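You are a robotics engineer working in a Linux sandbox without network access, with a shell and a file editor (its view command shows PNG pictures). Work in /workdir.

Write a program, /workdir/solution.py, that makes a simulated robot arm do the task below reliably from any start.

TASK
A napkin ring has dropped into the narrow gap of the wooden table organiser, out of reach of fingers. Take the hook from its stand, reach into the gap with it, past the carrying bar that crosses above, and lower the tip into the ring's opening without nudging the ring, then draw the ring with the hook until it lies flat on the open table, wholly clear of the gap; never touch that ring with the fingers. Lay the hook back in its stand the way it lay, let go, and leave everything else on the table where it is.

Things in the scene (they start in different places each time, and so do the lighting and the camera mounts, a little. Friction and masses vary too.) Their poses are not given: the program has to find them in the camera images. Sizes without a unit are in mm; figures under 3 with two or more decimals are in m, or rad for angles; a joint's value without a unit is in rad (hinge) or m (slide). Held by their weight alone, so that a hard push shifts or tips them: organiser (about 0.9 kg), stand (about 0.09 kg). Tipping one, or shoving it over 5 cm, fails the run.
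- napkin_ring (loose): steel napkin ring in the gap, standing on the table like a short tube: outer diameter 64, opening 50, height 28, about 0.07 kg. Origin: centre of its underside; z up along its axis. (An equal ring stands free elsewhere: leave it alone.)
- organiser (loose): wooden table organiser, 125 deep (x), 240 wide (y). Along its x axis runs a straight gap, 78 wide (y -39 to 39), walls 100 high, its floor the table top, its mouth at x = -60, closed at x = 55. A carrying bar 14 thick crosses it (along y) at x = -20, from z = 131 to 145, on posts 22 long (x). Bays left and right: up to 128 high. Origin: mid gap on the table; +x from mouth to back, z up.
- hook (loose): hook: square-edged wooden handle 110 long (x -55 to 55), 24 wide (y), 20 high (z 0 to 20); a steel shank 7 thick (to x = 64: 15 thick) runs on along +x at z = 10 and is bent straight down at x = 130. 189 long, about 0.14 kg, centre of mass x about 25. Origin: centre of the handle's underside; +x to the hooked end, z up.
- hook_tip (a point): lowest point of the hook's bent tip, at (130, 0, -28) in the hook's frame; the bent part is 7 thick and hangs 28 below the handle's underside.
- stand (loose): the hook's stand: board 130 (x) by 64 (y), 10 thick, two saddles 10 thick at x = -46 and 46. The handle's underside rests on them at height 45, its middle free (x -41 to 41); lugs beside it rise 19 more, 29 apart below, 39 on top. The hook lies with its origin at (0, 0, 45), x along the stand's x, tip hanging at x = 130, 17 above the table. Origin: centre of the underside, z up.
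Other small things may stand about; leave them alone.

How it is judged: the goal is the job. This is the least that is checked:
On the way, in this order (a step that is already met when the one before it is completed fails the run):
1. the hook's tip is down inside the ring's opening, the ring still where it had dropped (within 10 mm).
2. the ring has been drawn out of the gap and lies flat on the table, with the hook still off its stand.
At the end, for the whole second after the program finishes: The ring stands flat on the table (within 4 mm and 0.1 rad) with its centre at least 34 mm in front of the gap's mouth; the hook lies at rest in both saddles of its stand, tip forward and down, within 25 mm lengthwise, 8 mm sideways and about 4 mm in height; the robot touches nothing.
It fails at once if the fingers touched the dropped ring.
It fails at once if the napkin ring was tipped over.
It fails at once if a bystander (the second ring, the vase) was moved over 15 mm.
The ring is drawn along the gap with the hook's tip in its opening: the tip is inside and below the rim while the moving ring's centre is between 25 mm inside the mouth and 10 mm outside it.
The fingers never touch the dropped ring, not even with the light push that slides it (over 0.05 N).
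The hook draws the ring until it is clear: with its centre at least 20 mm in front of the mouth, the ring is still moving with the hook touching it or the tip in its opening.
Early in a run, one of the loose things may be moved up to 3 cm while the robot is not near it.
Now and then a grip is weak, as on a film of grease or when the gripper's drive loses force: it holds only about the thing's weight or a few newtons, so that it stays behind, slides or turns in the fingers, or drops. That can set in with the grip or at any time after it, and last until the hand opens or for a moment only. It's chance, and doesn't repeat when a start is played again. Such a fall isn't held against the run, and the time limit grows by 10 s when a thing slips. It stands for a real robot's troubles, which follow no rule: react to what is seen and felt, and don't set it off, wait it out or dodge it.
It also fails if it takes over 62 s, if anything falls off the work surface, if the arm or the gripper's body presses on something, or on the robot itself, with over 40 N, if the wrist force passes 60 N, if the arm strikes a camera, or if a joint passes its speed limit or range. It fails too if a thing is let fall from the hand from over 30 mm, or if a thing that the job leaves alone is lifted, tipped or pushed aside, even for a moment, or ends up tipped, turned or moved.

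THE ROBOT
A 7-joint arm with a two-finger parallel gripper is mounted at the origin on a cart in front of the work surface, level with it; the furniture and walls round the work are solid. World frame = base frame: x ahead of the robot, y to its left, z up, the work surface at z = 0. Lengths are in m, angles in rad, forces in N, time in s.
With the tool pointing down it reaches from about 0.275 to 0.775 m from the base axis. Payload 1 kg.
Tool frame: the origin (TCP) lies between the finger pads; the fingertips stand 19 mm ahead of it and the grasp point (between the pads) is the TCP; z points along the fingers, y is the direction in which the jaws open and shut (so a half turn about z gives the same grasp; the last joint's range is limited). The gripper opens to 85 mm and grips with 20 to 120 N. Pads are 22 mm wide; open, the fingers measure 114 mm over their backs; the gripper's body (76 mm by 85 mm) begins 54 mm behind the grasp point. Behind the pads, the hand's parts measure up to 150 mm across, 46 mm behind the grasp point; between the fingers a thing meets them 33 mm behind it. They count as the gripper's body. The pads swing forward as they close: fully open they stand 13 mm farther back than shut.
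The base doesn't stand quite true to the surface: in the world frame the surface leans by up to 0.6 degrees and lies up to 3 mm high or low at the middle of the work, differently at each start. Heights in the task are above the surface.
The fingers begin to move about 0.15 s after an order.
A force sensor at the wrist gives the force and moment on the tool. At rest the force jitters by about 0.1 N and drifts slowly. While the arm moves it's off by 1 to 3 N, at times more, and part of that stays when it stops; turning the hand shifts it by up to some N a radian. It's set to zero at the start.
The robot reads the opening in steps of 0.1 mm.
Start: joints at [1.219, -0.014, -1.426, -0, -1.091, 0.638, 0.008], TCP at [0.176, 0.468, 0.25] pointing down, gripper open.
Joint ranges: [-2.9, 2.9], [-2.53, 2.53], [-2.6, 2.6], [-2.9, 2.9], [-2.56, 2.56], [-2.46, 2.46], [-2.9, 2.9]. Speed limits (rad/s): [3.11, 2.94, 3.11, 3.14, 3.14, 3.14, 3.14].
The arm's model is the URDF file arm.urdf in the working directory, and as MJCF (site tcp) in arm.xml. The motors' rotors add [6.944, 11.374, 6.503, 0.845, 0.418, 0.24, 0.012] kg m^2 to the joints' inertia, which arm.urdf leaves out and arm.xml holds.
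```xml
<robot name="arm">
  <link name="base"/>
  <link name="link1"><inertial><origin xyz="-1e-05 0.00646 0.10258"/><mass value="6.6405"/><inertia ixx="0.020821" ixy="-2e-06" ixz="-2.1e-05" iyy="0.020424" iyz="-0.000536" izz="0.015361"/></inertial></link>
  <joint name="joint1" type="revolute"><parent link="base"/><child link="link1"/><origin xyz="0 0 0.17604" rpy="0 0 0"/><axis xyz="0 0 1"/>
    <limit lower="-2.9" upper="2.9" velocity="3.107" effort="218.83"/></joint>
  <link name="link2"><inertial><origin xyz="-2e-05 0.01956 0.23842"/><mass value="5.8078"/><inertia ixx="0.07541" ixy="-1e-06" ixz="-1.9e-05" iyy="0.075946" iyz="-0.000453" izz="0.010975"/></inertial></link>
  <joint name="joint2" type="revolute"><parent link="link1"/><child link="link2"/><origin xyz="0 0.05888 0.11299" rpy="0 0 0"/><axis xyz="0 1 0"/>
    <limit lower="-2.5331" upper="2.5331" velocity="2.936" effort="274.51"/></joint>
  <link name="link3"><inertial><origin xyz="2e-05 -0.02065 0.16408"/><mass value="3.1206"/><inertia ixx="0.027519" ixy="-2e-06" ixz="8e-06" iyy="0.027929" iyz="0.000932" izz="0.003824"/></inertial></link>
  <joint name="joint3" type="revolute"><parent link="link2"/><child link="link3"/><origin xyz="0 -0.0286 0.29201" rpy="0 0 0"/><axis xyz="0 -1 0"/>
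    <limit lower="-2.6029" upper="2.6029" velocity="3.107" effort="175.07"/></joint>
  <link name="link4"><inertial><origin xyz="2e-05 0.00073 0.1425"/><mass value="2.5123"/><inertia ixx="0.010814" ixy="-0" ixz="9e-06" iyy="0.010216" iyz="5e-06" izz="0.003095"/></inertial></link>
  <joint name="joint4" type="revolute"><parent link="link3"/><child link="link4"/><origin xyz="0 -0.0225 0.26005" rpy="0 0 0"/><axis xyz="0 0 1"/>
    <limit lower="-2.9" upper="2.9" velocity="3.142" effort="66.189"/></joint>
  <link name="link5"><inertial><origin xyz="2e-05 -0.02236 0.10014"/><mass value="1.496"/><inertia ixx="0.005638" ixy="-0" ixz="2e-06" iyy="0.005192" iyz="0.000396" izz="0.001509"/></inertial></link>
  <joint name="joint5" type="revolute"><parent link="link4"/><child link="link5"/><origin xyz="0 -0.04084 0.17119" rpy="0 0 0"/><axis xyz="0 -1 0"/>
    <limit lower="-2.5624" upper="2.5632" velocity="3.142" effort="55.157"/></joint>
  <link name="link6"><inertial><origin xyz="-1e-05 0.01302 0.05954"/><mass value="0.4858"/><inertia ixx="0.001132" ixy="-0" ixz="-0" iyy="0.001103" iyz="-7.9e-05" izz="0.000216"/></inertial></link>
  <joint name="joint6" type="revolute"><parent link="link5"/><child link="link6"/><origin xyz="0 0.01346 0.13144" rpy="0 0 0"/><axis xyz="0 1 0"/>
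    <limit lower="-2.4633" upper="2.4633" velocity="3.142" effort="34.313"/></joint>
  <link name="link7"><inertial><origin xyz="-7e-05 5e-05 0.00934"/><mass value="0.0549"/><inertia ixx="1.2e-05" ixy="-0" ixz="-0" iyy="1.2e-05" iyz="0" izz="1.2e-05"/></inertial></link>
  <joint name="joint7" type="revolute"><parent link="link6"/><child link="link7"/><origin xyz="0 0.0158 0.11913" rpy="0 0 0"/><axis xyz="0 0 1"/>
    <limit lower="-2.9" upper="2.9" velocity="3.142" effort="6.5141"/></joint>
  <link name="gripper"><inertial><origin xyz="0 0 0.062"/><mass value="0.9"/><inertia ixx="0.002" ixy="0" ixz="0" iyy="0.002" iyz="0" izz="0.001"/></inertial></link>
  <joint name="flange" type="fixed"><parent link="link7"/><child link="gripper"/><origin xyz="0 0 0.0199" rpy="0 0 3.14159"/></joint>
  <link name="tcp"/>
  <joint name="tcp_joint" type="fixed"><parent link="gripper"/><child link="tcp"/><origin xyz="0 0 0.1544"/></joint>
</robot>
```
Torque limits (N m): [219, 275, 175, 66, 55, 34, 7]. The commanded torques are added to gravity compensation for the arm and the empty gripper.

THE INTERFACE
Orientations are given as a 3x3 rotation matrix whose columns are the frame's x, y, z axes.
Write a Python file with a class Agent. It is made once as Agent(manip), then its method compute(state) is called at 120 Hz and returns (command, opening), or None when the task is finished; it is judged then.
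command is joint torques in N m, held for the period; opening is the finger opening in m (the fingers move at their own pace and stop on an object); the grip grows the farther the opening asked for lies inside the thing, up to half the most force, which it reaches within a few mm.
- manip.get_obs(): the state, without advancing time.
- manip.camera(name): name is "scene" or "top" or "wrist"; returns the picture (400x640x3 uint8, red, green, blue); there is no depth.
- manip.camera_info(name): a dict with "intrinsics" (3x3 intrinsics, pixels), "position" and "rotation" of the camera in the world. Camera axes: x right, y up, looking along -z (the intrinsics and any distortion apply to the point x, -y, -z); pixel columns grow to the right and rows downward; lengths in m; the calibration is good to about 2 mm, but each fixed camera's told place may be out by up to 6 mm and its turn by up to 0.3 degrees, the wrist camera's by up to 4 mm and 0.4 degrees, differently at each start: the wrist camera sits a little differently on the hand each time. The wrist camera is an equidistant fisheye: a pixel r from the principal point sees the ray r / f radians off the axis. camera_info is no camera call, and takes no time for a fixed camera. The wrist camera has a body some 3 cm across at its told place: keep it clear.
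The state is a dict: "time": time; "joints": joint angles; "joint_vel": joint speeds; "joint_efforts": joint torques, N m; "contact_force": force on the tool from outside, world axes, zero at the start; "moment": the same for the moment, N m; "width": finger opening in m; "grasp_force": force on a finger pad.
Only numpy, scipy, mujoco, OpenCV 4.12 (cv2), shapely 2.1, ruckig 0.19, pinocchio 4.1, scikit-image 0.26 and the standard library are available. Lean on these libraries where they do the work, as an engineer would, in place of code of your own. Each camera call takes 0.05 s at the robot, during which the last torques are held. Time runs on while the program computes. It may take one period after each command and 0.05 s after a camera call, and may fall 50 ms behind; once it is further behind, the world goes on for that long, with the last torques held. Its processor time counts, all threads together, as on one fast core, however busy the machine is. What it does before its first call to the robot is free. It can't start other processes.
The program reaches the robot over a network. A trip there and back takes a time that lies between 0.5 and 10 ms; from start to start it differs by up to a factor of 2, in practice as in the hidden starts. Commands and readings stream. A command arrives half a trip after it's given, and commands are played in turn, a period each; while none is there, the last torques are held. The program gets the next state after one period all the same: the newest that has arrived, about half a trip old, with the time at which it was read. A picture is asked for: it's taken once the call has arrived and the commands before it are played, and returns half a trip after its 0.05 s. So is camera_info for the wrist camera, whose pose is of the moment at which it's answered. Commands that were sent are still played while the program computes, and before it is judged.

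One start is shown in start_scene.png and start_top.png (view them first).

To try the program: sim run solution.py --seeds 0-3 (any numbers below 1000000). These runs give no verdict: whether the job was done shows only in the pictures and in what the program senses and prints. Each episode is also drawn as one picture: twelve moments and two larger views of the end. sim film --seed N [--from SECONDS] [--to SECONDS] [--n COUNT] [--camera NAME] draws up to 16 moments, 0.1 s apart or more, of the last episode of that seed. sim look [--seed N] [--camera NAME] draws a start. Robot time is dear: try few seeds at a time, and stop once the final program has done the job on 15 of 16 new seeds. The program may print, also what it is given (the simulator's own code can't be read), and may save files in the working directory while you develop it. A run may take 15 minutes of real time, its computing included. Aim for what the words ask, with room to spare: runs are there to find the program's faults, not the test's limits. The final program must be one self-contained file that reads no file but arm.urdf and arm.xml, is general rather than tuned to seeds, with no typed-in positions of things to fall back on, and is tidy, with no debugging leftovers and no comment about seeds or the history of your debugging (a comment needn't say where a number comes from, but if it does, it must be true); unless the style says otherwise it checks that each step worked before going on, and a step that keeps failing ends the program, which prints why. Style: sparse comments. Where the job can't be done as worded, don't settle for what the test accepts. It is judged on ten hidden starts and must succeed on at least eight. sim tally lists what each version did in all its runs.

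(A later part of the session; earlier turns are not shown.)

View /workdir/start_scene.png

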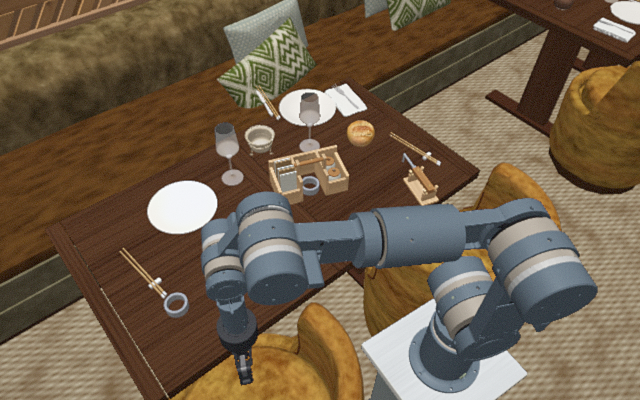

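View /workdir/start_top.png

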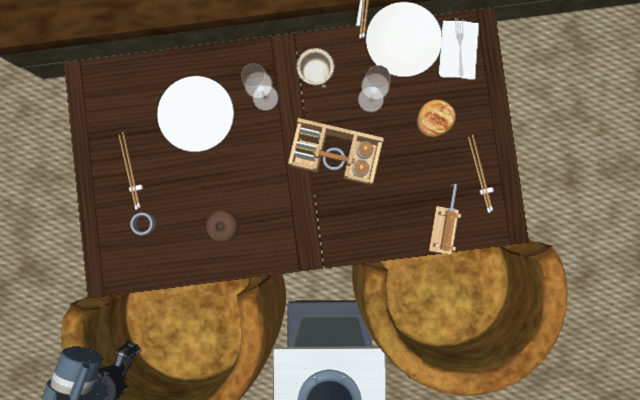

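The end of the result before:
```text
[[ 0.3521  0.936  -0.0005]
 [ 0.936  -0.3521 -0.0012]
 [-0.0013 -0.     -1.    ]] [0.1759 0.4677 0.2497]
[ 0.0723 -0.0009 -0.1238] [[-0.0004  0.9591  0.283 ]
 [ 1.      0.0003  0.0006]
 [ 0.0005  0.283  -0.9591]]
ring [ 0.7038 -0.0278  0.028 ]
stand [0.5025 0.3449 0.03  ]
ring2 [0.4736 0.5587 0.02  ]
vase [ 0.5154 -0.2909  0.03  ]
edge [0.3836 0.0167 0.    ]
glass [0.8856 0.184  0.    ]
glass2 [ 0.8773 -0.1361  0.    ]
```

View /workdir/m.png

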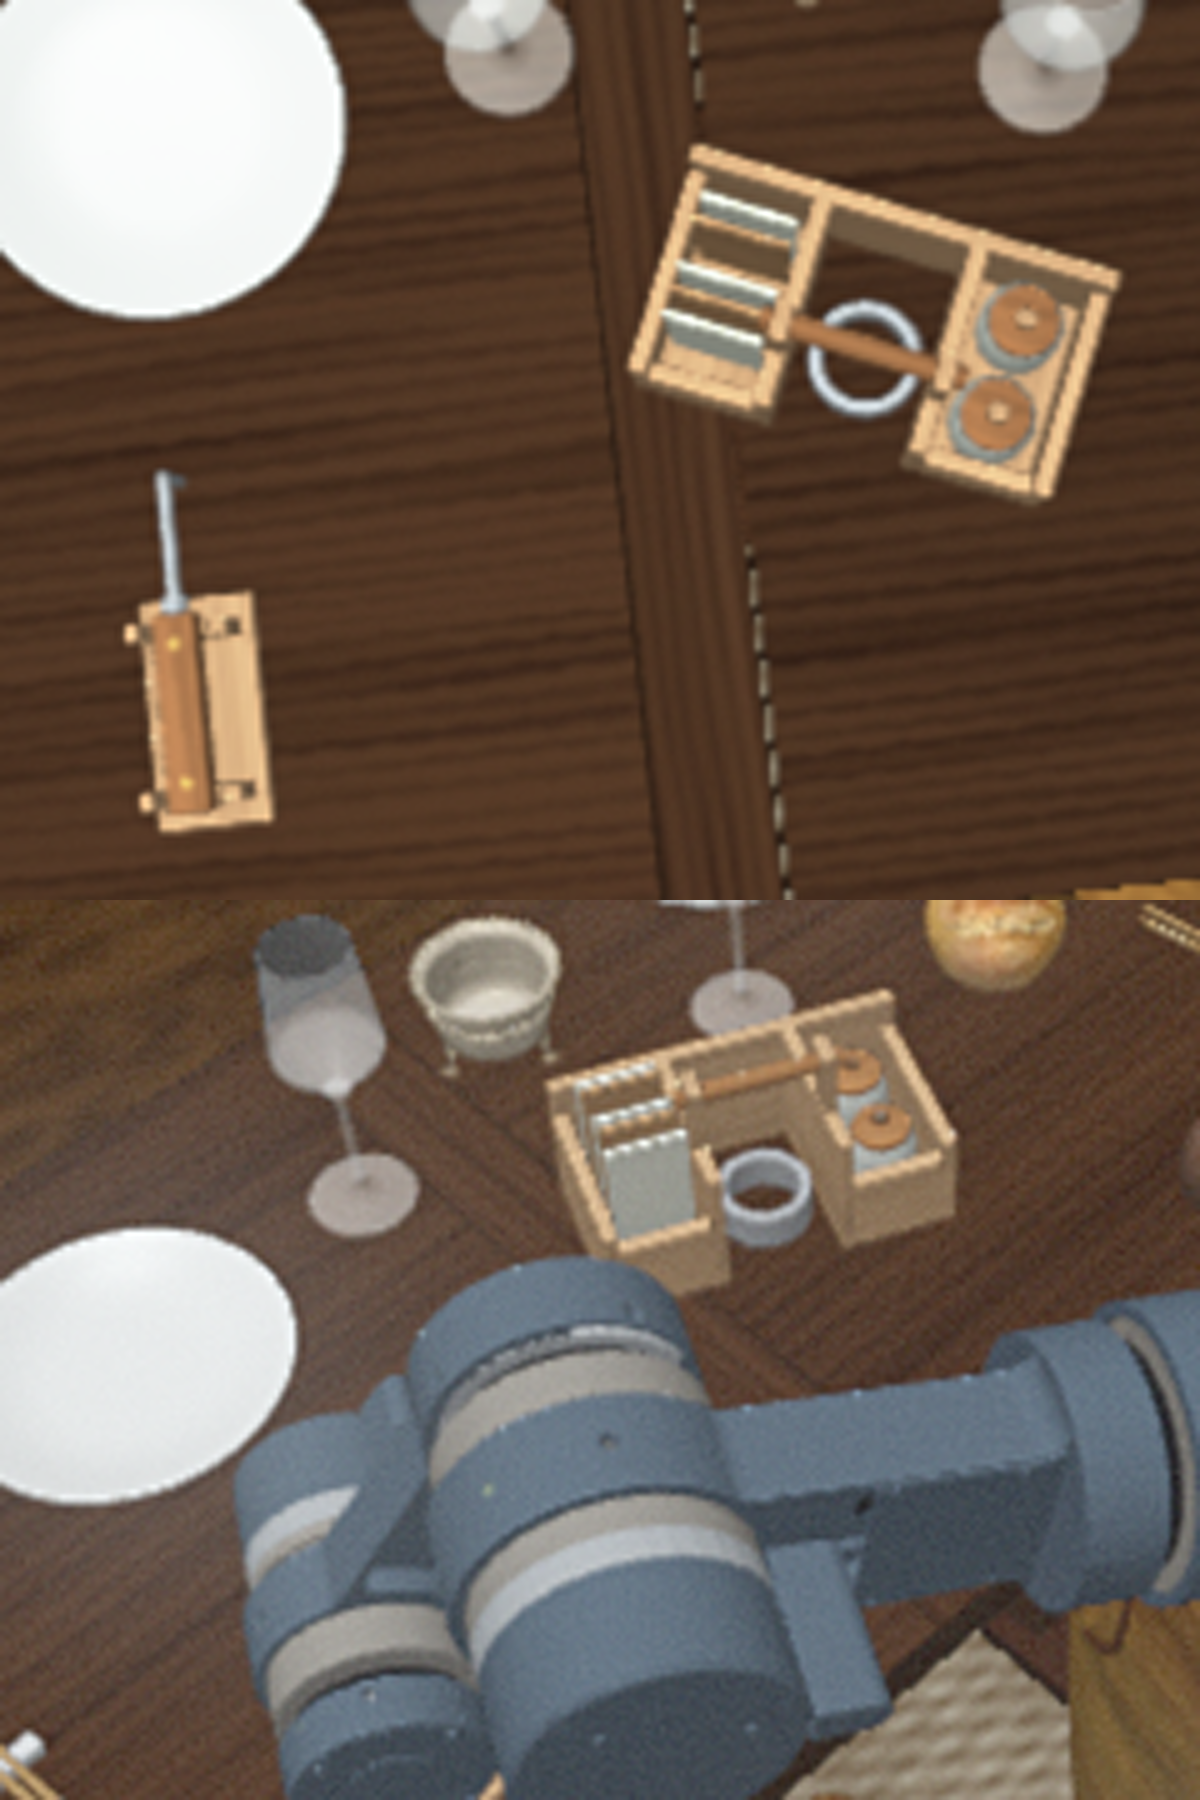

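```bash
cd /workdir; cat > dev/base.py <<'E'
import mujoco, numpy as np, pickle, cv2
from scipy.spatial.transform import Rotation
DT=1/120
def pose(p=(0,0,0),R=np.eye(3)):
    T=np.eye(4);T[:3,:3]=R;T[:3,3]=p;return T
def rot(v): return cv2.Rodrigues(np.asarray(v,float))[0]
def rotvec(R): return Rotation.from_matrix(R).as_rotvec()
def down(p,yaw): return pose(p,rot([0,0,yaw])@np.diag([1.,-1,-1]))
class Arm:
    def __init__(s,q):
        s.m=mujoco.MjModel.from_xml_path('arm.xml');s.m.opt.gravity[:]=0;s.d=mujoco.MjData(s.m)
        s.q=q.copy();s.rest=q.copy();s.v=np.zeros(7);s.a=np.zeros(7);s.I=np.zeros(7);s.goal=s.fk(q)
    def fk(s,q):
        s.d.qpos[:]=q;mujoco.mj_kinematics(s.m,s.d);return pose(s.d.site_xpos[0],s.d.site_xmat[0].reshape(3,3))
    def jac(s):
        J=np.zeros((6,7));mujoco.mj_comPos(s.m,s.d);mujoco.mj_jacSite(s.m,s.d,J[:3],J[3:],0);return J
    def step(s,st,dt):
        q=s.q.copy()
        for i in range(2):
            T=s.fk(q);J=s.jac()
            e=np.r_[s.goal[:3,3]-T[:3,3],rotvec(s.goal[:3,:3]@T[:3,:3].T)]
            P=J.T@np.linalg.inv(J@J.T+1e-5*np.eye(6))
            dq=P@e
            if i==0:
                w=(s.rest-q)*np.array([0,1,1,3,1,1,0]); dq=dq+(np.eye(7)-P@J)@w*np.linalg.norm(dq)*1.0
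            q+=dq
        v=(q-s.q)/dt;s.a+=0.6*((v-s.v)/dt-s.a);s.v=v;qp=s.q;s.q=q
        s.d.qpos[:]=st['joints'];s.d.qvel[:]=v;mujoco.mj_forward(s.m,s.d)
        M=np.zeros((7,7));mujoco.mj_fullM(s.m,M,s.d.qM) if hasattr(s.d,'qM') else mujoco.mj_fullM(s.m,s.d,M)
        e=qp-st['joints'];s.e=e
        s.I=np.clip(s.I+dt*e*4,-.02,.02)
        return M@(s.a+600*(e+s.I)+40*(v-st['joint_vel']))+s.d.qfrc_bias
class Base:
    def __init__(s,m):
        s.m=m;st=m.get_obs();s.arm=Arm(st['joints']);s.open=.085;s.task=s.run();s.log=[];s.shots=[];s.t=-DT
    def compute(s,st):
        s.st=st;s.dt=max(st['time']-s.t,DT);s.t=st['time']
        try: next(s.task)
        except StopIteration:
            pickle.dump((s.log,s.shots),open(s.out,'wb'));return None
        tau=s.arm.step(st,DT)
        s.log.append(dict(st,e=s.arm.e,v=s.arm.v,tau=tau,goal=s.arm.goal,T=s.arm.fk(st['joints'])))
        return tau,s.open
    def wait(s,t):
        for _ in range(int(t/DT)):yield
    def move(s,T,dur):
        A=s.arm.goal.copy();r=rotvec(T[:3,:3]@A[:3,:3].T);n=int(dur/DT)
        for i in range(1,n+1):
            u=i/n;u=u**3*(10-15*u+6*u*u)
            s.arm.goal=pose(A[:3,3]+u*(T[:3,3]-A[:3,3]),rot(r*u)@A[:3,:3]);yield
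    def shot(s,tag,c='wrist'):
        yield from s.wait(.25)
        s.shots.append(dict(tag=tag,c=c,im=s.m.camera(c),info=s.m.camera_info(c),T=s.arm.fk(s.st['joints']),st=s.st));yield
E
cat > dev/p1body.py <<'E'
class Agent(Base):
    out='data/p1.pkl'
    def run(s):
        yield from s.shot('top','top'); yield from s.shot('w0')
        i=s.shots[0]['info']
        def bp(u,v,z):
            u=170+u/5-.4;v=90+v/5-.4
            K=i['intrinsics'];r=i['rotation']@np.array([(u-K[0,2])/K[0,0],-(v-K[1,2])/K[1,1],-1]);return i['position']+r*(z-i['position'][2])/r[2]
        a,b=bp(174,643,.065),bp(185,783,.065);c=bp(163,473,.058)
        yaw=np.arctan2(*(c-b)[1::-1]);H=pose((a+b)/2-[0,0,.02],rot([0,0,yaw]))
        ring=bp(865,358,.028);d=bp(695,152,.1)-bp(1120,278,.1);oy=np.arctan2(d[1],d[0])-np.pi/2
        print(H,a-b,ring,oy)
        O=pose(ring*[1,1,0],rot([0,0,oy]))
        yield from s.move(H@down([-.03,0,.17],0),1.6);yield from s.shot('hover')
        yield from s.move(H@down([0,0,.09],0),.8);yield from s.shot('hover2')
        yield from s.move(H@down([0,0,.09],1.2),1.0);yield from s.shot('hover2r')
        yield from s.move(H@down([0,0,.09],0),1.0)
        s.open=.06
        yield from s.move(H@down([.02,0,.01],0),1);yield from s.shot('pre')
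        s.open=0.01
        yield from s.wait(.8);yield from s.shot('grip')
        yield from s.move(H@down([.02,0,.09],0),1);yield from s.shot('lift')
        yield from s.move(O@down([-.16,0,.2],0),2);yield from s.shot('org_hi')
        yield from s.move(O@down([-.2,0,.085],0),1.);yield from s.shot('org_lo')
        yield from s.move(O@down([-.11,0,.085],0),1.2);yield from s.shot('in');yield from s.shot('in_s','scene')
        yield from s.move(O@down([-.11,0,.055],0),.8);yield from s.shot('down')
        yield from s.move(O@down([-.24,0,.055],0),2);yield from s.shot('drawn')
        yield from s.move(O@down([-.225,0,.055],0),.5)
        yield from s.move(O@down([-.225,0,.135],0),.8);yield from s.shot('up')
        yield from s.move(H@down([.02,0,.07],0),2);yield from s.shot('back')
        yield from s.move(H@down([.02,0,.011],0),1.2);yield from s.shot('laid')
        s.open=.06
        yield from s.wait(.6)
        yield from s.move(H@down([0,0,.09],0),.8);yield from s.shot('end')
E
cat dev/base.py dev/p1body.py > dev/p1.py; python -c "
import mujoco;print(mujoco.__version__, mujoco.mj_fullM.__doc__)"; sim run dev/p1.py --seeds 0
```

```text
3.10.0 mj_fullM(m: mujoco._structs.MjModel, d: mujoco._structs.MjData, dst: typing.Annotated[numpy.typing.NDArray[numpy.float64], "[m, n]", "flags.writeable", "flags.c_contiguous"]) -> None

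Convert sparse inertia matrix into full (i.e. dense) matrix.

seed 0: stopped at 0.00 s: the program stopped with an error, or used up its computing time (0.0 s)
  peaks (forces smoothed over 0.04 s; joint_speed as a share of its limit): {'wrist_N': 0.0, 'joint_speed': 0.0}
  printed:
    Traceback (most recent call last):
      File "/workdir/dev/p1.py", line 41, in compute
        tau=s.arm.step(st,DT)
      File "/workdir/dev/p1.py", line 29, in step
        M=np.zeros((7,7));mujoco.mj_fullM(s.m,M,s.d.qM) if hasattr(s.d,'qM') else mujoco.mj_fullM(s.m,s.d,M)
                          ~~~~~~~~~~~~~~~^^^^^^^^^^^^^^
    TypeError: mj_fullM(): incompatible function arguments. The following argument types are supported:
        1. (m: mujoco._structs.MjModel, d: mujoco._structs.MjData, dst: typing.Annotated[numpy.typing.NDArray[numpy.float64], "[m, n]", "flags.writeable", "flags.c_contiguous"]) -> None
    
    Invoked with: <mujoco._structs.MjModel object at 0x7ff951e75270>, array([[0., 0., 0., 0., 0., 0., 0.],
           [0., 0., 0., 0., 0., 0., 0.],
           [0., 0., 0., 0., 0., 0., 0.],
           [0., 0., 0., 0., 0., 0., 0.],
           [0., 0., 0., 0., 0., 0., 0.],
           [0., 0., 0., 0., 0., 0., 0.],
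           [0., 0., 0., 0., 0., 0., 0.]]), array([ 8.22299261e+00,  1.37967281e+01, -1.02315549e-01,  7.81364306e+00,
           -1.28677881e+00,  4.43167539e-03,  9.81542436e-01, -5.30432482e-02,
            5.76834493e-02,  2.58984565e-01,  5.50990533e-01, -5.24214868e-03,
            1.85616781e-01, -4.18637729e-02,  8.52879646e-03,  2.82115021e-01,
           -6.50107105e-02, -3.97975339e-04, -5.01959953e-02, -1.31351451e-02,
           -8.22450513e-04,  1.31120004e-02, -3.48886384e-07,  6.35538024e-07,
           -1.61260049e-04,  3.92668343e-07,  4.00263373e-07, -1.01392067e-03])
1 run
```

```bash
cd /workdir; sed -i "s/mujoco.mj_fullM(s.m,M,s.d.qM) if.*else //" dev/base.py; cat dev/base.py dev/p1body.py > dev/p1.py; sim run dev/p1.py --seeds 0
```

```text
seed 0: ran (27.12 s, 0.13 s of it while the program computed)
  peaks (forces smoothed over 0.04 s; joint_speed as a share of its limit): {'wrist_N': 11.02, 'joint_speed': 0.67}
  printed:
    [[ 0.99506778 -0.09919734  0.          0.50265839]
     [ 0.09919734  0.99506778  0.          0.34850258]
     [ 0.          0.          1.          0.045     ]
     [ 0.          0.          0.          1.        ]] [0.07619596 0.00736853 0.        ] [ 0.70320013 -0.02665088  0.028     ] -0.2891528385918478
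seed 0 drawn, picture: /workdir/pics/film_3_0.png
1 run
```

```bash
cd /workdir; cat > dev/v.py <<'E'
import pickle,cv2,numpy as np,sys
log,sh=pickle.load(open('data/p1.pkl','rb'))
ims=[]
for s in sh[2:]:
    im=s['im'][...,::-1].copy();cv2.putText(im,s['tag'],(5,20),0,.7,(0,255,0),2);ims.append(im)
while len(ims)%3: ims.append(ims[0]*0)
cv2.imwrite('m.png',np.vstack([np.hstack(ims[i:i+3]) for i in range(0,len(ims),3)]))
np.set_printoptions(precision=2,suppress=True,linewidth=200)
for l in log[::30]:
    print('%.2f'%l['time'],(l['goal'][:3,3]-l['T'][:3,3])*1e3,l['e']*1e3,l['contact_force'],l['moment'],'%.1f %.1f'%(l['width']*1e3,l['grasp_force']))
E
python dev/v.py; python -c "import matplotlib"
```

View /workdir/m.png

View /workdir/pics/film_3_0.png

```text
0.00 [0. 0. 0.] [0. 0. 0. 0. 0. 0. 0.] [0. 0. 0.] [-0. -0. -0.] 85.4 0.0
0.25 [0. 0. 0.] [-0.  0.  0.  0. -0. -0.  0.] [-0.11 -0.19  0.04] [ 0.01 -0.01 -0.  ] 85.0 0.0
0.55 [-0.  0.  0.] [ 0. -0.  0.  0. -0. -0.  0.] [-0.06 -0.21 -0.05] [-0.01  0.01 -0.  ] 85.0 0.0
0.85 [ 1.21 -0.51 -0.69] [-1.01 -0.47 -1.69 -0.02  0.13 -1.61 11.56] [-0.45 -0.83  0.23] [0.01 0.03 0.  ] 85.0 0.0
1.10 [ 3.33  1.32 -1.08] [-0.27  1.81 -0.46 -0.04  4.01 -3.89 32.35] [-0.06 -0.1  -0.49] [ 0.01  0.03 -0.  ] 85.0 0.0
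1.35 [ 3.64 -0.48  0.73] [-0.4   0.99  2.94 -0.06  1.1   1.31 35.78] [ 0.22  1.64 -3.12] [-0.01 -0.03 -0.01] 85.0 0.0
1.60 [ 1.18 -2.75  0.05] [-0.32  0.5   1.   -0.05  1.62 10.73 38.01] [2.96 0.16 0.77] [-0.06 -0.11 -0.03] 85.0 0.0
1.85 [ 1.04 -0.91 -0.08] [ 0.01  0.31  0.44 -0.05  0.49  2.83 34.9 ] [ 4.6  -3.   -0.93] [-0.1  -0.14 -0.03] 85.0 0.0
2.10 [ 0.03 -0.05 -0.  ] [ 0.25 -0.09 -0.07 -0.05  0.06  0.4  27.72] [ 3.41 -3.1   0.32] [-0.12 -0.13 -0.03] 85.0 0.0
2.35 [-0.2   0.03  0.01] [ 0.28 -0.33 -0.33 -0.06 -0.19 -0.07 23.99] [ 3.17 -2.87 -0.04] [-0.1  -0.11 -0.03] 85.0 0.0
2.66 [ 0.33  0.21 -1.25] [ 0.14 -0.25 -1.89 -0.06  0.39 -2.54 23.  ] [ 3.26 -2.78  0.48] [-0.09 -0.1  -0.03] 85.0 0.0
2.91 [ 2.28  1.25 -2.43] [-0.01 -0.14 -1.83 -0.06 -0.25 -9.79 12.41] [ 3.92 -3.78 -0.14] [-0.1  -0.11 -0.03] 85.0 0.0
3.16 [ 0.74  0.29 -1.14] [-0.07  0.34 -0.48 -0.06  0.16 -2.49  0.4 ] [ 3.25 -3.17 -1.38] [-0.1  -0.14 -0.04] 85.0 0.0
3.41 [-0.02  0.04  0.01] [ 0.11 -0.17 -0.15 -0.06 -0.17 -0.38 -1.37] [ 2.99 -3.13  0.09] [-0.09 -0.11 -0.04] 85.0 0.0
3.71 [-0.04  0.03  0.16] [ 0.11 -0.31 -0.03 -0.06 -0.18 -0.06 -4.58] [ 3.11 -3.01 -0.08] [-0.11 -0.11 -0.04] 85.0 0.0
3.96 [-0.16 -0.06  0.16] [  0.11  -0.04   0.44  -0.06  -1.12  -0.31 -61.2 ] [ 2.81 -1.47 -0.38] [-0.07 -0.1  -0.04] 85.0 0.0
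4.21 [-0.46 -0.26  0.27] [  0.11   0.22   1.2   -0.06  -2.64  -0.17 -74.51] [ 3.01 -1.24  0.87] [-0.03 -0.06 -0.01] 85.0 0.0
4.46 [-0.48 -0.28  0.41] [  0.11   0.2    1.56  -0.06  -3.33  -0.49 -57.5 ] [ 0.76  0.58 -0.86] [-0.01  0.01  0.  ] 85.0 0.0
4.71 [-0.67 -0.42  0.2 ] [  0.11   0.07   0.99  -0.06  -3.4   -0.54 -27.36] [-0.63 -0.11  0.13] [0.   0.02 0.  ] 85.0 0.0
5.01 [-0.76 -0.48 -0.07] [  0.11  -0.07   0.21  -0.06  -2.9   -0.55 -21.61] [-0.2  -0.02 -0.15] [ 0.01  0.01 -0.  ] 85.0 0.0
5.26 [-0.07  0.01 -0.05] [ 0.11  0.01  0.   -0.06 -0.65 -0.72 68.37] [ 0.47 -1.14  0.5 ] [-0.01 -0.    0.01] 85.0 0.0
5.51 [-0.11 -0.03 -0.01] [ 0.11  0.06  0.06 -0.06 -0.09  0.31 74.57] [ 1.24 -2.48  0.83] [-0.04 -0.07 -0.02] 85.0 0.0
5.76 [-0.1  -0.01 -0.02] [ 0.11  0.01 -0.01 -0.06 -0.09  0.15 58.61] [ 3.43 -3.49  0.4 ] [-0.08 -0.1  -0.04] 85.0 0.0
6.01 [-0.05 -0.01 -0.15] [ 0.08  0.03 -0.13 -0.06  0.01  0.   27.75] [ 3.52 -2.56  0.6 ] [-0.09 -0.13 -0.04] 85.0 0.0
6.26 [ 2.45  0.98 -1.61] [-0.75 -0.34 -3.31 -0.06 10.42  1.45 22.27] [ 1.64 -3.9   0.93] [-0.11 -0.09 -0.04] 64.6 0.0
6.51 [ 1.18  0.49 -1.52] [-0.16  0.16 -1.   -0.05  4.03  0.47 15.46] [ 1.03 -3.82 -0.62] [-0.1  -0.12 -0.04] 60.0 0.0
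6.76 [ 0.3   0.11 -0.61] [ 0.    0.17 -0.21 -0.06  0.92  0.08 10.24] [ 3.26 -3.31  0.04] [-0.1  -0.12 -0.02] 60.0 0.0
7.01 [ 0.02 -0.04  0.07] [-0.03 -0.15 -0.06 -0.06  0.05  0.1   9.45] [ 3.32 -2.95  0.48] [-0.1  -0.12 -0.03] 60.0 0.0
7.31 [0.02 0.02 0.17] [ 0.04 -0.27  0.01 -0.06 -0.04  0.1   9.45] [ 3.45 -2.82  0.04] [-0.1  -0.12 -0.04] 60.0 0.0
7.56 [0.01 0.02 0.17] [ 0.05 -0.26  0.01 -0.06 -0.04  0.1   9.45] [ 3.45 -2.96  0.  ] [-0.1  -0.11 -0.04] 39.3 0.0
7.81 [-0.17 -0.09  0.03] [ 0.07 -0.17 -0.08 -0.06 -0.43  0.05  9.45] [ 0.61 -4.34 10.43] [-0.3   0.39 -0.04] 23.3 59.7
8.06 [-0.17 -0.09  0.03] [ 0.08 -0.17 -0.09 -0.06 -0.43  0.05  9.45] [ 0.65 -4.22 10.43] [-0.31  0.39 -0.03] 23.3 59.7
8.31 [-0.17 -0.09  0.03] [ 0.08 -0.17 -0.09 -0.06 -0.43  0.05  9.45] [ 0.51 -4.25 10.67] [-0.31  0.4  -0.03] 23.3 59.7
8.62 [-2.38 -1.59  3.3 ] [ 0.08 -2.31  3.25 -0.06 -6.29  8.28  9.46] [ 3.47 -4.67 -3.29] [-0.11 -0.13 -0.04] 23.3 58.7
8.87 [-2.1  -1.4   2.04] [ 0.08 -0.82  1.19 -0.06 -4.27  5.17  9.45] [ 2.37 -3.07 -3.23] [-0.11 -0.13 -0.03] 23.3 58.8
9.12 [-0.43 -0.26  0.97] [ 0.08 -0.18  0.41 -0.05 -0.93  1.13  9.45] [ 2.8  -3.68 -0.68] [-0.09 -0.14 -0.04] 23.3 58.8
9.37 [-0.07 -0.01 -0.05] [ 0.08  0.06 -0.01 -0.06 -0.09  0.06  9.45] [ 3.66 -3.05 -1.81] [-0.1  -0.14 -0.04] 23.3 58.8
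9.62 [-0.01  0.03 -0.12] [ 0.08  0.1  -0.13 -0.06  0.09 -0.14  9.45] [ 3.51 -3.05 -1.79] [-0.1  -0.14 -0.04] 23.3 58.8
9.92 [ 0.09 -0.79 -1.35] [-0.45 -0.33 -3.39 -0.07  1.07 -2.75  8.48] [ 3.18 -1.81 -2.25] [-0.04 -0.15 -0.04] 23.3 58.8
10.17 [ 2.14 -0.27 -0.32] [ -0.1   -0.21  -1.26  -0.07  -0.89 -10.82   1.58] [ 2.41 -0.78 -2.31] [-0.07 -0.14 -0.04] 23.3 58.8
10.42 [ 0.8  -2.03  0.38] [ -0.11  -0.3   -0.42  -0.06  -0.25  -3.01 -17.32] [ 3.29 -2.33 -0.61] [-0.09 -0.15 -0.04] 23.3 58.9
10.67 [ 0.4  -2.71  0.51] [ -0.27  -0.14  -0.14  -0.06  -0.02  -0.61 -38.17] [ 5.14 -5.46  0.82] [-0.13 -0.15 -0.04] 23.3 58.9
10.92 [-0.21 -2.52  0.55] [ -0.18   0.     0.15  -0.05   0.27   2.05 -28.48] [ 5.4  -5.88 -1.94] [-0.17 -0.14 -0.05] 23.3 58.9
11.17 [-1.75 -1.76  1.86] [ -0.05   0.55   3.69  -0.05   0.15  11.3  -27.33] [ 1.61 -4.03 -2.36] [-0.22 -0.15 -0.05] 23.3 58.9
11.42 [-0.47 -0.57  0.49] [  0.02   0.45   1.22  -0.05   0.16   3.42 -25.59] [ 3.43 -6.42 -2.84] [-0.2  -0.15 -0.06] 23.3 58.9
11.67 [-0.1   0.09 -0.21] [  0.21   0.73   0.36  -0.05   0.07   0.67 -24.21] [ 3.35 -5.12 -1.42] [-0.18 -0.14 -0.05] 23.3 58.9
11.92 [-0.03  0.12 -0.34] [  0.26   0.73   0.11  -0.06   0.07   0.11 -23.99] [ 3.79 -4.78 -1.61] [-0.16 -0.14 -0.06] 23.3 58.9
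12.22 [ 2.71  1.29 -1.66] [  1.99  -1.58  -3.38  -0.04   1.41 -12.38 -22.12] [ 3.67 -5.93  0.  ] [-0.2  -0.14 -0.05] 23.3 58.8
12.47 [ 3.17  0.85 -1.66] [  0.93  -0.66  -1.46  -0.06   8.03  -3.62 -12.95] [ 2.28 -2.73 -0.75] [-0.19 -0.16 -0.05] 23.3 58.8
12.72 [ 0.54  0.3  -1.24] [ 0.3  -0.1  -0.62 -0.06  2.37 -0.78 -2.2 ] [ 2.66 -5.74 -2.47] [-0.18 -0.15 -0.05] 23.3 58.8
12.97 [ 0.03  0.01 -0.44] [ 0.05  1.15  0.29 -0.06  0.47  0.23  1.34] [ 3.67 -5.   -1.44] [-0.16 -0.14 -0.05] 23.3 58.8
13.22 [-0.02 -0.08 -0.3 ] [-0.12  1.17  0.61 -0.06  0.13  0.49  1.35] [ 3.61 -4.91 -1.35] [-0.17 -0.15 -0.06] 23.3 58.8
13.52 [ 0.11 -1.31  0.85] [-2.22  1.6   3.57 -0.07 -0.57  5.32 -1.33] [ 2.2  -3.21 -1.62] [-0.13 -0.09 -0.05] 23.3 58.8
13.77 [-0.68 -0.88  0.28] [ -0.87   0.63   1.23  -0.06   0.66   8.42 -16.05] [ 2.63 -4.97  0.15] [-0.16 -0.12 -0.05] 23.3 58.8
14.02 [ 0.75 -0.45  0.12] [ -0.2    0.35   0.61  -0.06   0.28   2.15 -26.3 ] [ 2.57 -4.92 -0.86] [-0.17 -0.15 -0.05] 23.3 58.8
14.27 [ 0.37 -0.18  0.02] [ -0.05   0.07   0.12  -0.05   0.03   0.41 -25.07] [ 3.52 -5.87 -1.82] [-0.18 -0.18 -0.06] 23.3 58.8
14.52 [ 0.   -0.   -0.02] [  0.03  -0.22  -0.3   -0.05   0.02  -0.3  -24.07] [ 3.42 -4.88 -1.27] [-0.18 -0.15 -0.06] 23.3 58.8
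14.82 [ 0.02 -0.    0.05] [  0.03  -0.38  -0.37  -0.06   0.03  -0.36 -23.92] [ 3.43 -4.82 -1.6 ] [-0.18 -0.14 -0.05] 23.3 58.8
15.12 [0.02 0.02 0.05] [  0.07  -0.38  -0.37  -0.06   0.03  -0.36 -23.92] [ 3.35 -4.9  -1.63] [-0.18 -0.14 -0.05] 23.3 58.8
15.38 [ 0.63  0.03 -1.86] [  0.07  -0.08  -3.    -0.05   0.28  -6.64 -23.92] [ 4.23 -5.54 -0.9 ] [-0.18 -0.16 -0.05] 23.3 58.8
15.62 [ 1.4   0.04 -1.07] [  0.07   0.05  -1.02  -0.06  -0.42  -7.14 -23.91] [ 5.13 -4.57 -1.5 ] [-0.17 -0.17 -0.05] 23.3 58.8
15.88 [ 0.28  0.02 -0.23] [  0.07   0.12  -0.27  -0.06  -0.06  -1.59 -23.91] [ 3.38 -4.84 -1.63] [-0.16 -0.14 -0.05] 23.3 58.8
16.12 [0.06 0.02 0.07] [  0.06  -0.1    0.02  -0.06  -0.08  -0.2  -23.92] [ 3.57 -4.66 -1.73] [-0.17 -0.14 -0.05] 23.3 58.8
16.43 [-0.02  0.35  1.34] [  0.56  -2.65  -0.36  -0.06  -1.12  -0.4  -23.42] [ 2.79 -5.29 -1.76] [-0.17 -0.13 -0.05] 23.3 58.8
16.68 [-3.21  0.82  0.35] [  1.28  -1.6   -0.09  -0.06  -8.89  -1.96 -18.95] [ 3.63 -4.16 -0.93] [-0.17 -0.17 -0.07] 23.3 58.8
16.93 [-1.94  0.36 -0.02] [ 0.31 -0.43 -0.16 -0.06 -3.27 -0.63 -8.32] [ 4.84 -5.07 -2.05] [-0.18 -0.2  -0.06] 23.3 58.8
17.18 [-1.2   0.33 -0.01] [ 0.14 -0.21 -0.19 -0.06 -0.63 -0.29  7.96] [ 3.69 -4.46 -0.82] [-0.18 -0.18 -0.05] 23.3 58.8
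17.43 [-1.    0.26 -0.03] [ 0.04 -0.07 -0.12 -0.06 -0.18 -0.08 27.08] [ 2.99 -4.3  -2.92] [-0.17 -0.17 -0.06] 23.3 58.8
17.68 [-0.61  0.22  0.05] [ 0.11 -0.06  0.05 -0.06 -0.01  0.07 27.89] [ 2.84 -3.57 -1.79] [-0.17 -0.18 -0.05] 23.3 58.8
17.93 [-0.25  0.07  0.01] [ 0.02  0.08  0.1  -0.06  0.07  0.2  24.98] [ 3.65 -4.03 -1.34] [-0.18 -0.16 -0.06] 23.3 58.8
18.18 [ 0.04 -0.04  0.  ] [-0.05  0.19  0.19 -0.06  0.07  0.13 24.23] [ 4.12 -4.67 -1.72] [-0.18 -0.19 -0.06] 23.3 58.8
18.43 [ 0.07 -0.03  0.02] [-0.04  0.18  0.21 -0.06  0.05  0.1  24.22] [ 3.92 -4.59 -1.36] [-0.17 -0.18 -0.05] 23.3 58.8
18.73 [ 2.15 -1.09  0.14] [-2.31  3.65  3.65 -0.06  4.7   4.63 21.14] [ 2.99 -4.02 -1.64] [-0.13 -0.09 -0.05] 23.3 58.8
18.98 [-0.29 -0.57  0.21] [-1.01  1.44  1.38 -0.05  6.07 11.39 12.91] [ 3.5  -5.04 -1.98] [-0.18 -0.17 -0.04] 23.3 58.8
19.23 [-1.32 -0.23  2.11] [-0.18 -3.3  -0.31 -0.06 -3.54  1.55 12.69] [ 2.35 -4.23 -1.52] [-0.17 -0.13 -0.05] 23.3 58.8
19.48 [-1.79 -0.17  2.  ] [ 0.01 -1.45  0.08 -0.06 -5.45 -0.49 12.69] [ 2.45 -5.2  -2.39] [-0.16 -0.14 -0.05] 23.3 58.8
19.73 [-0.36 -0.05  0.56] [ 0.01 -0.34  0.2  -0.06 -1.2   0.03 12.7 ] [ 2.84 -4.59 -1.06] [-0.17 -0.13 -0.05] 23.3 58.8
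19.98 [ 0.01 -0.02 -0.17] [ 0.01  0.12 -0.23 -0.06  0.01 -0.43 12.69] [ 3.45 -4.88 -1.85] [-0.16 -0.13 -0.06] 23.3 58.8
20.27 [ 0.1   0.8  -0.24] [ 1.37  0.54  0.04 -0.05  0.24 -0.34 13.24] [ 3.39 -5.25 -1.9 ] [-0.2  -0.13 -0.05] 23.3 58.8
20.52 [ 1.22  1.68 -0.95] [ 1.31  2.67  0.26 -0.04  5.01  1.97 24.36] [ 3.18 -6.41 -1.26] [-0.22 -0.18 -0.06] 23.3 58.8
20.77 [ 1.76  2.36 -0.2 ] [ 0.49  0.73 -0.05 -0.05  5.16  1.21 27.31] [ 2.05 -6.36 -1.34] [-0.19 -0.15 -0.06] 23.3 58.7
21.02 [ 0.64  2.59 -0.15] [ 0.21  0.33  0.21 -0.05  1.21  0.39 27.75] [ 2.5  -4.05 -1.56] [-0.15 -0.15 -0.05] 23.3 58.7
21.27 [ 0.35  2.46 -0.16] [ 0.13  0.26  0.22 -0.06  0.38  0.29 26.67] [ 4.04 -2.42 -0.62] [-0.11 -0.15 -0.05] 23.3 58.7
21.52 [ 0.28  1.8  -0.11] [-0.01  0.18  0.19 -0.07  0.18  0.2  25.04] [ 1.39 -1.97 -1.55] [-0.07 -0.13 -0.04] 23.3 58.7
21.77 [ 0.19  0.84 -0.01] [-0.11 -0.05  0.02 -0.06  0.02 -0.08 24.08] [ 3.76 -1.46 -1.62] [-0.06 -0.15 -0.04] 23.3 58.7
22.02 [0.14 0.04 0.05] [-0.18 -0.21 -0.15 -0.07 -0.02 -0.31 23.77] [ 3.15 -2.19 -1.67] [-0.05 -0.13 -0.03] 23.3 58.7
22.27 [ 0.04 -0.17  0.  ] [-0.22 -0.34 -0.41 -0.06 -0.11 -0.32 23.76] [ 3.22 -3.02 -1.7 ] [-0.09 -0.14 -0.03] 23.3 58.7
22.58 [ 0.06 -0.16 -0.45] [-0.22 -0.17 -0.93 -0.06  0.19 -0.91 23.76] [ 3.17 -2.86 -1.47] [-0.1  -0.14 -0.03] 23.3 58.7
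22.83 [ 1.98  1.15 -1.62] [ -0.22  -0.21  -2.27  -0.06  -0.38 -11.63  23.76] [ 4.05 -2.28 -1.71] [-0.09 -0.12 -0.04] 23.3 58.8
23.08 [ 0.9   0.41 -1.04] [-0.23 -0.03 -0.55 -0.06 -0.19 -4.45 23.76] [ 2.21 -2.72 -0.87] [-0.1  -0.15 -0.03] 23.3 58.8
23.33 [ 0.25 -0.03 -0.59] [-0.23  0.04 -0.16 -0.06 -0.07 -1.04 23.75] [ 3.43 -2.41 -1.37] [-0.09 -0.15 -0.05] 23.3 58.8
23.58 [ 0.12 -0.12 -0.04] [-0.22  0.01  0.03 -0.06 -0.01 -0.08 23.76] [ 3.88 -2.78 -1.82] [-0.11 -0.14 -0.03] 23.3 58.8
23.83 [ 0.16 -0.09  0.12] [-0.22 -0.13  0.09 -0.06 -0.03 -0.07 23.77] [ 3.44 -3.29 -1.46] [-0.11 -0.15 -0.04] 23.3 58.8
24.13 [ 0.16 -0.09  0.12] [-0.22 -0.13  0.09 -0.05 -0.03 -0.07 23.73] [ 3.53 -2.98 -1.39] [-0.12 -0.14 -0.02] 23.9 20.6
24.38 [ 0.14 -0.1   0.1 ] [-0.22 -0.11  0.06 -0.06 -0.04 -0.07 23.68] [ 3.34 -3.26  0.09] [-0.1  -0.12 -0.04] 59.2 0.0
24.63 [ 0.04 -0.11  0.5 ] [-0.17 -0.58  0.06 -0.06 -0.32  0.11 23.73] [ 3.36 -3.05 -0.1 ] [-0.1  -0.11 -0.04] 60.0 0.0
24.88 [-5.56 -2.56  2.43] [ 1.39 -1.74  1.24 -0.05 -8.91 10.53 28.15] [ 4.09 -1.88  0.08] [-0.1  -0.12 -0.03] 60.0 0.0
25.13 [-1.58 -0.64  1.99] [ 0.44 -0.6   1.51 -0.06 -2.9   3.51 25.  ] [ 2.93 -3.32  0.67] [-0.09 -0.09 -0.03] 60.0 0.0
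25.38 [-0.13 -0.05  0.24] [ 0.09 -0.07  0.44 -0.06 -0.39  0.62 24.18] [ 3.22 -2.79 -0.47] [-0.1  -0.11 -0.03] 60.0 0.0
Traceback (most recent call last):
  File "<string>", line 1, in <module>
    import matplotlib
ModuleNotFoundError: No module named 'matplotlib'
```

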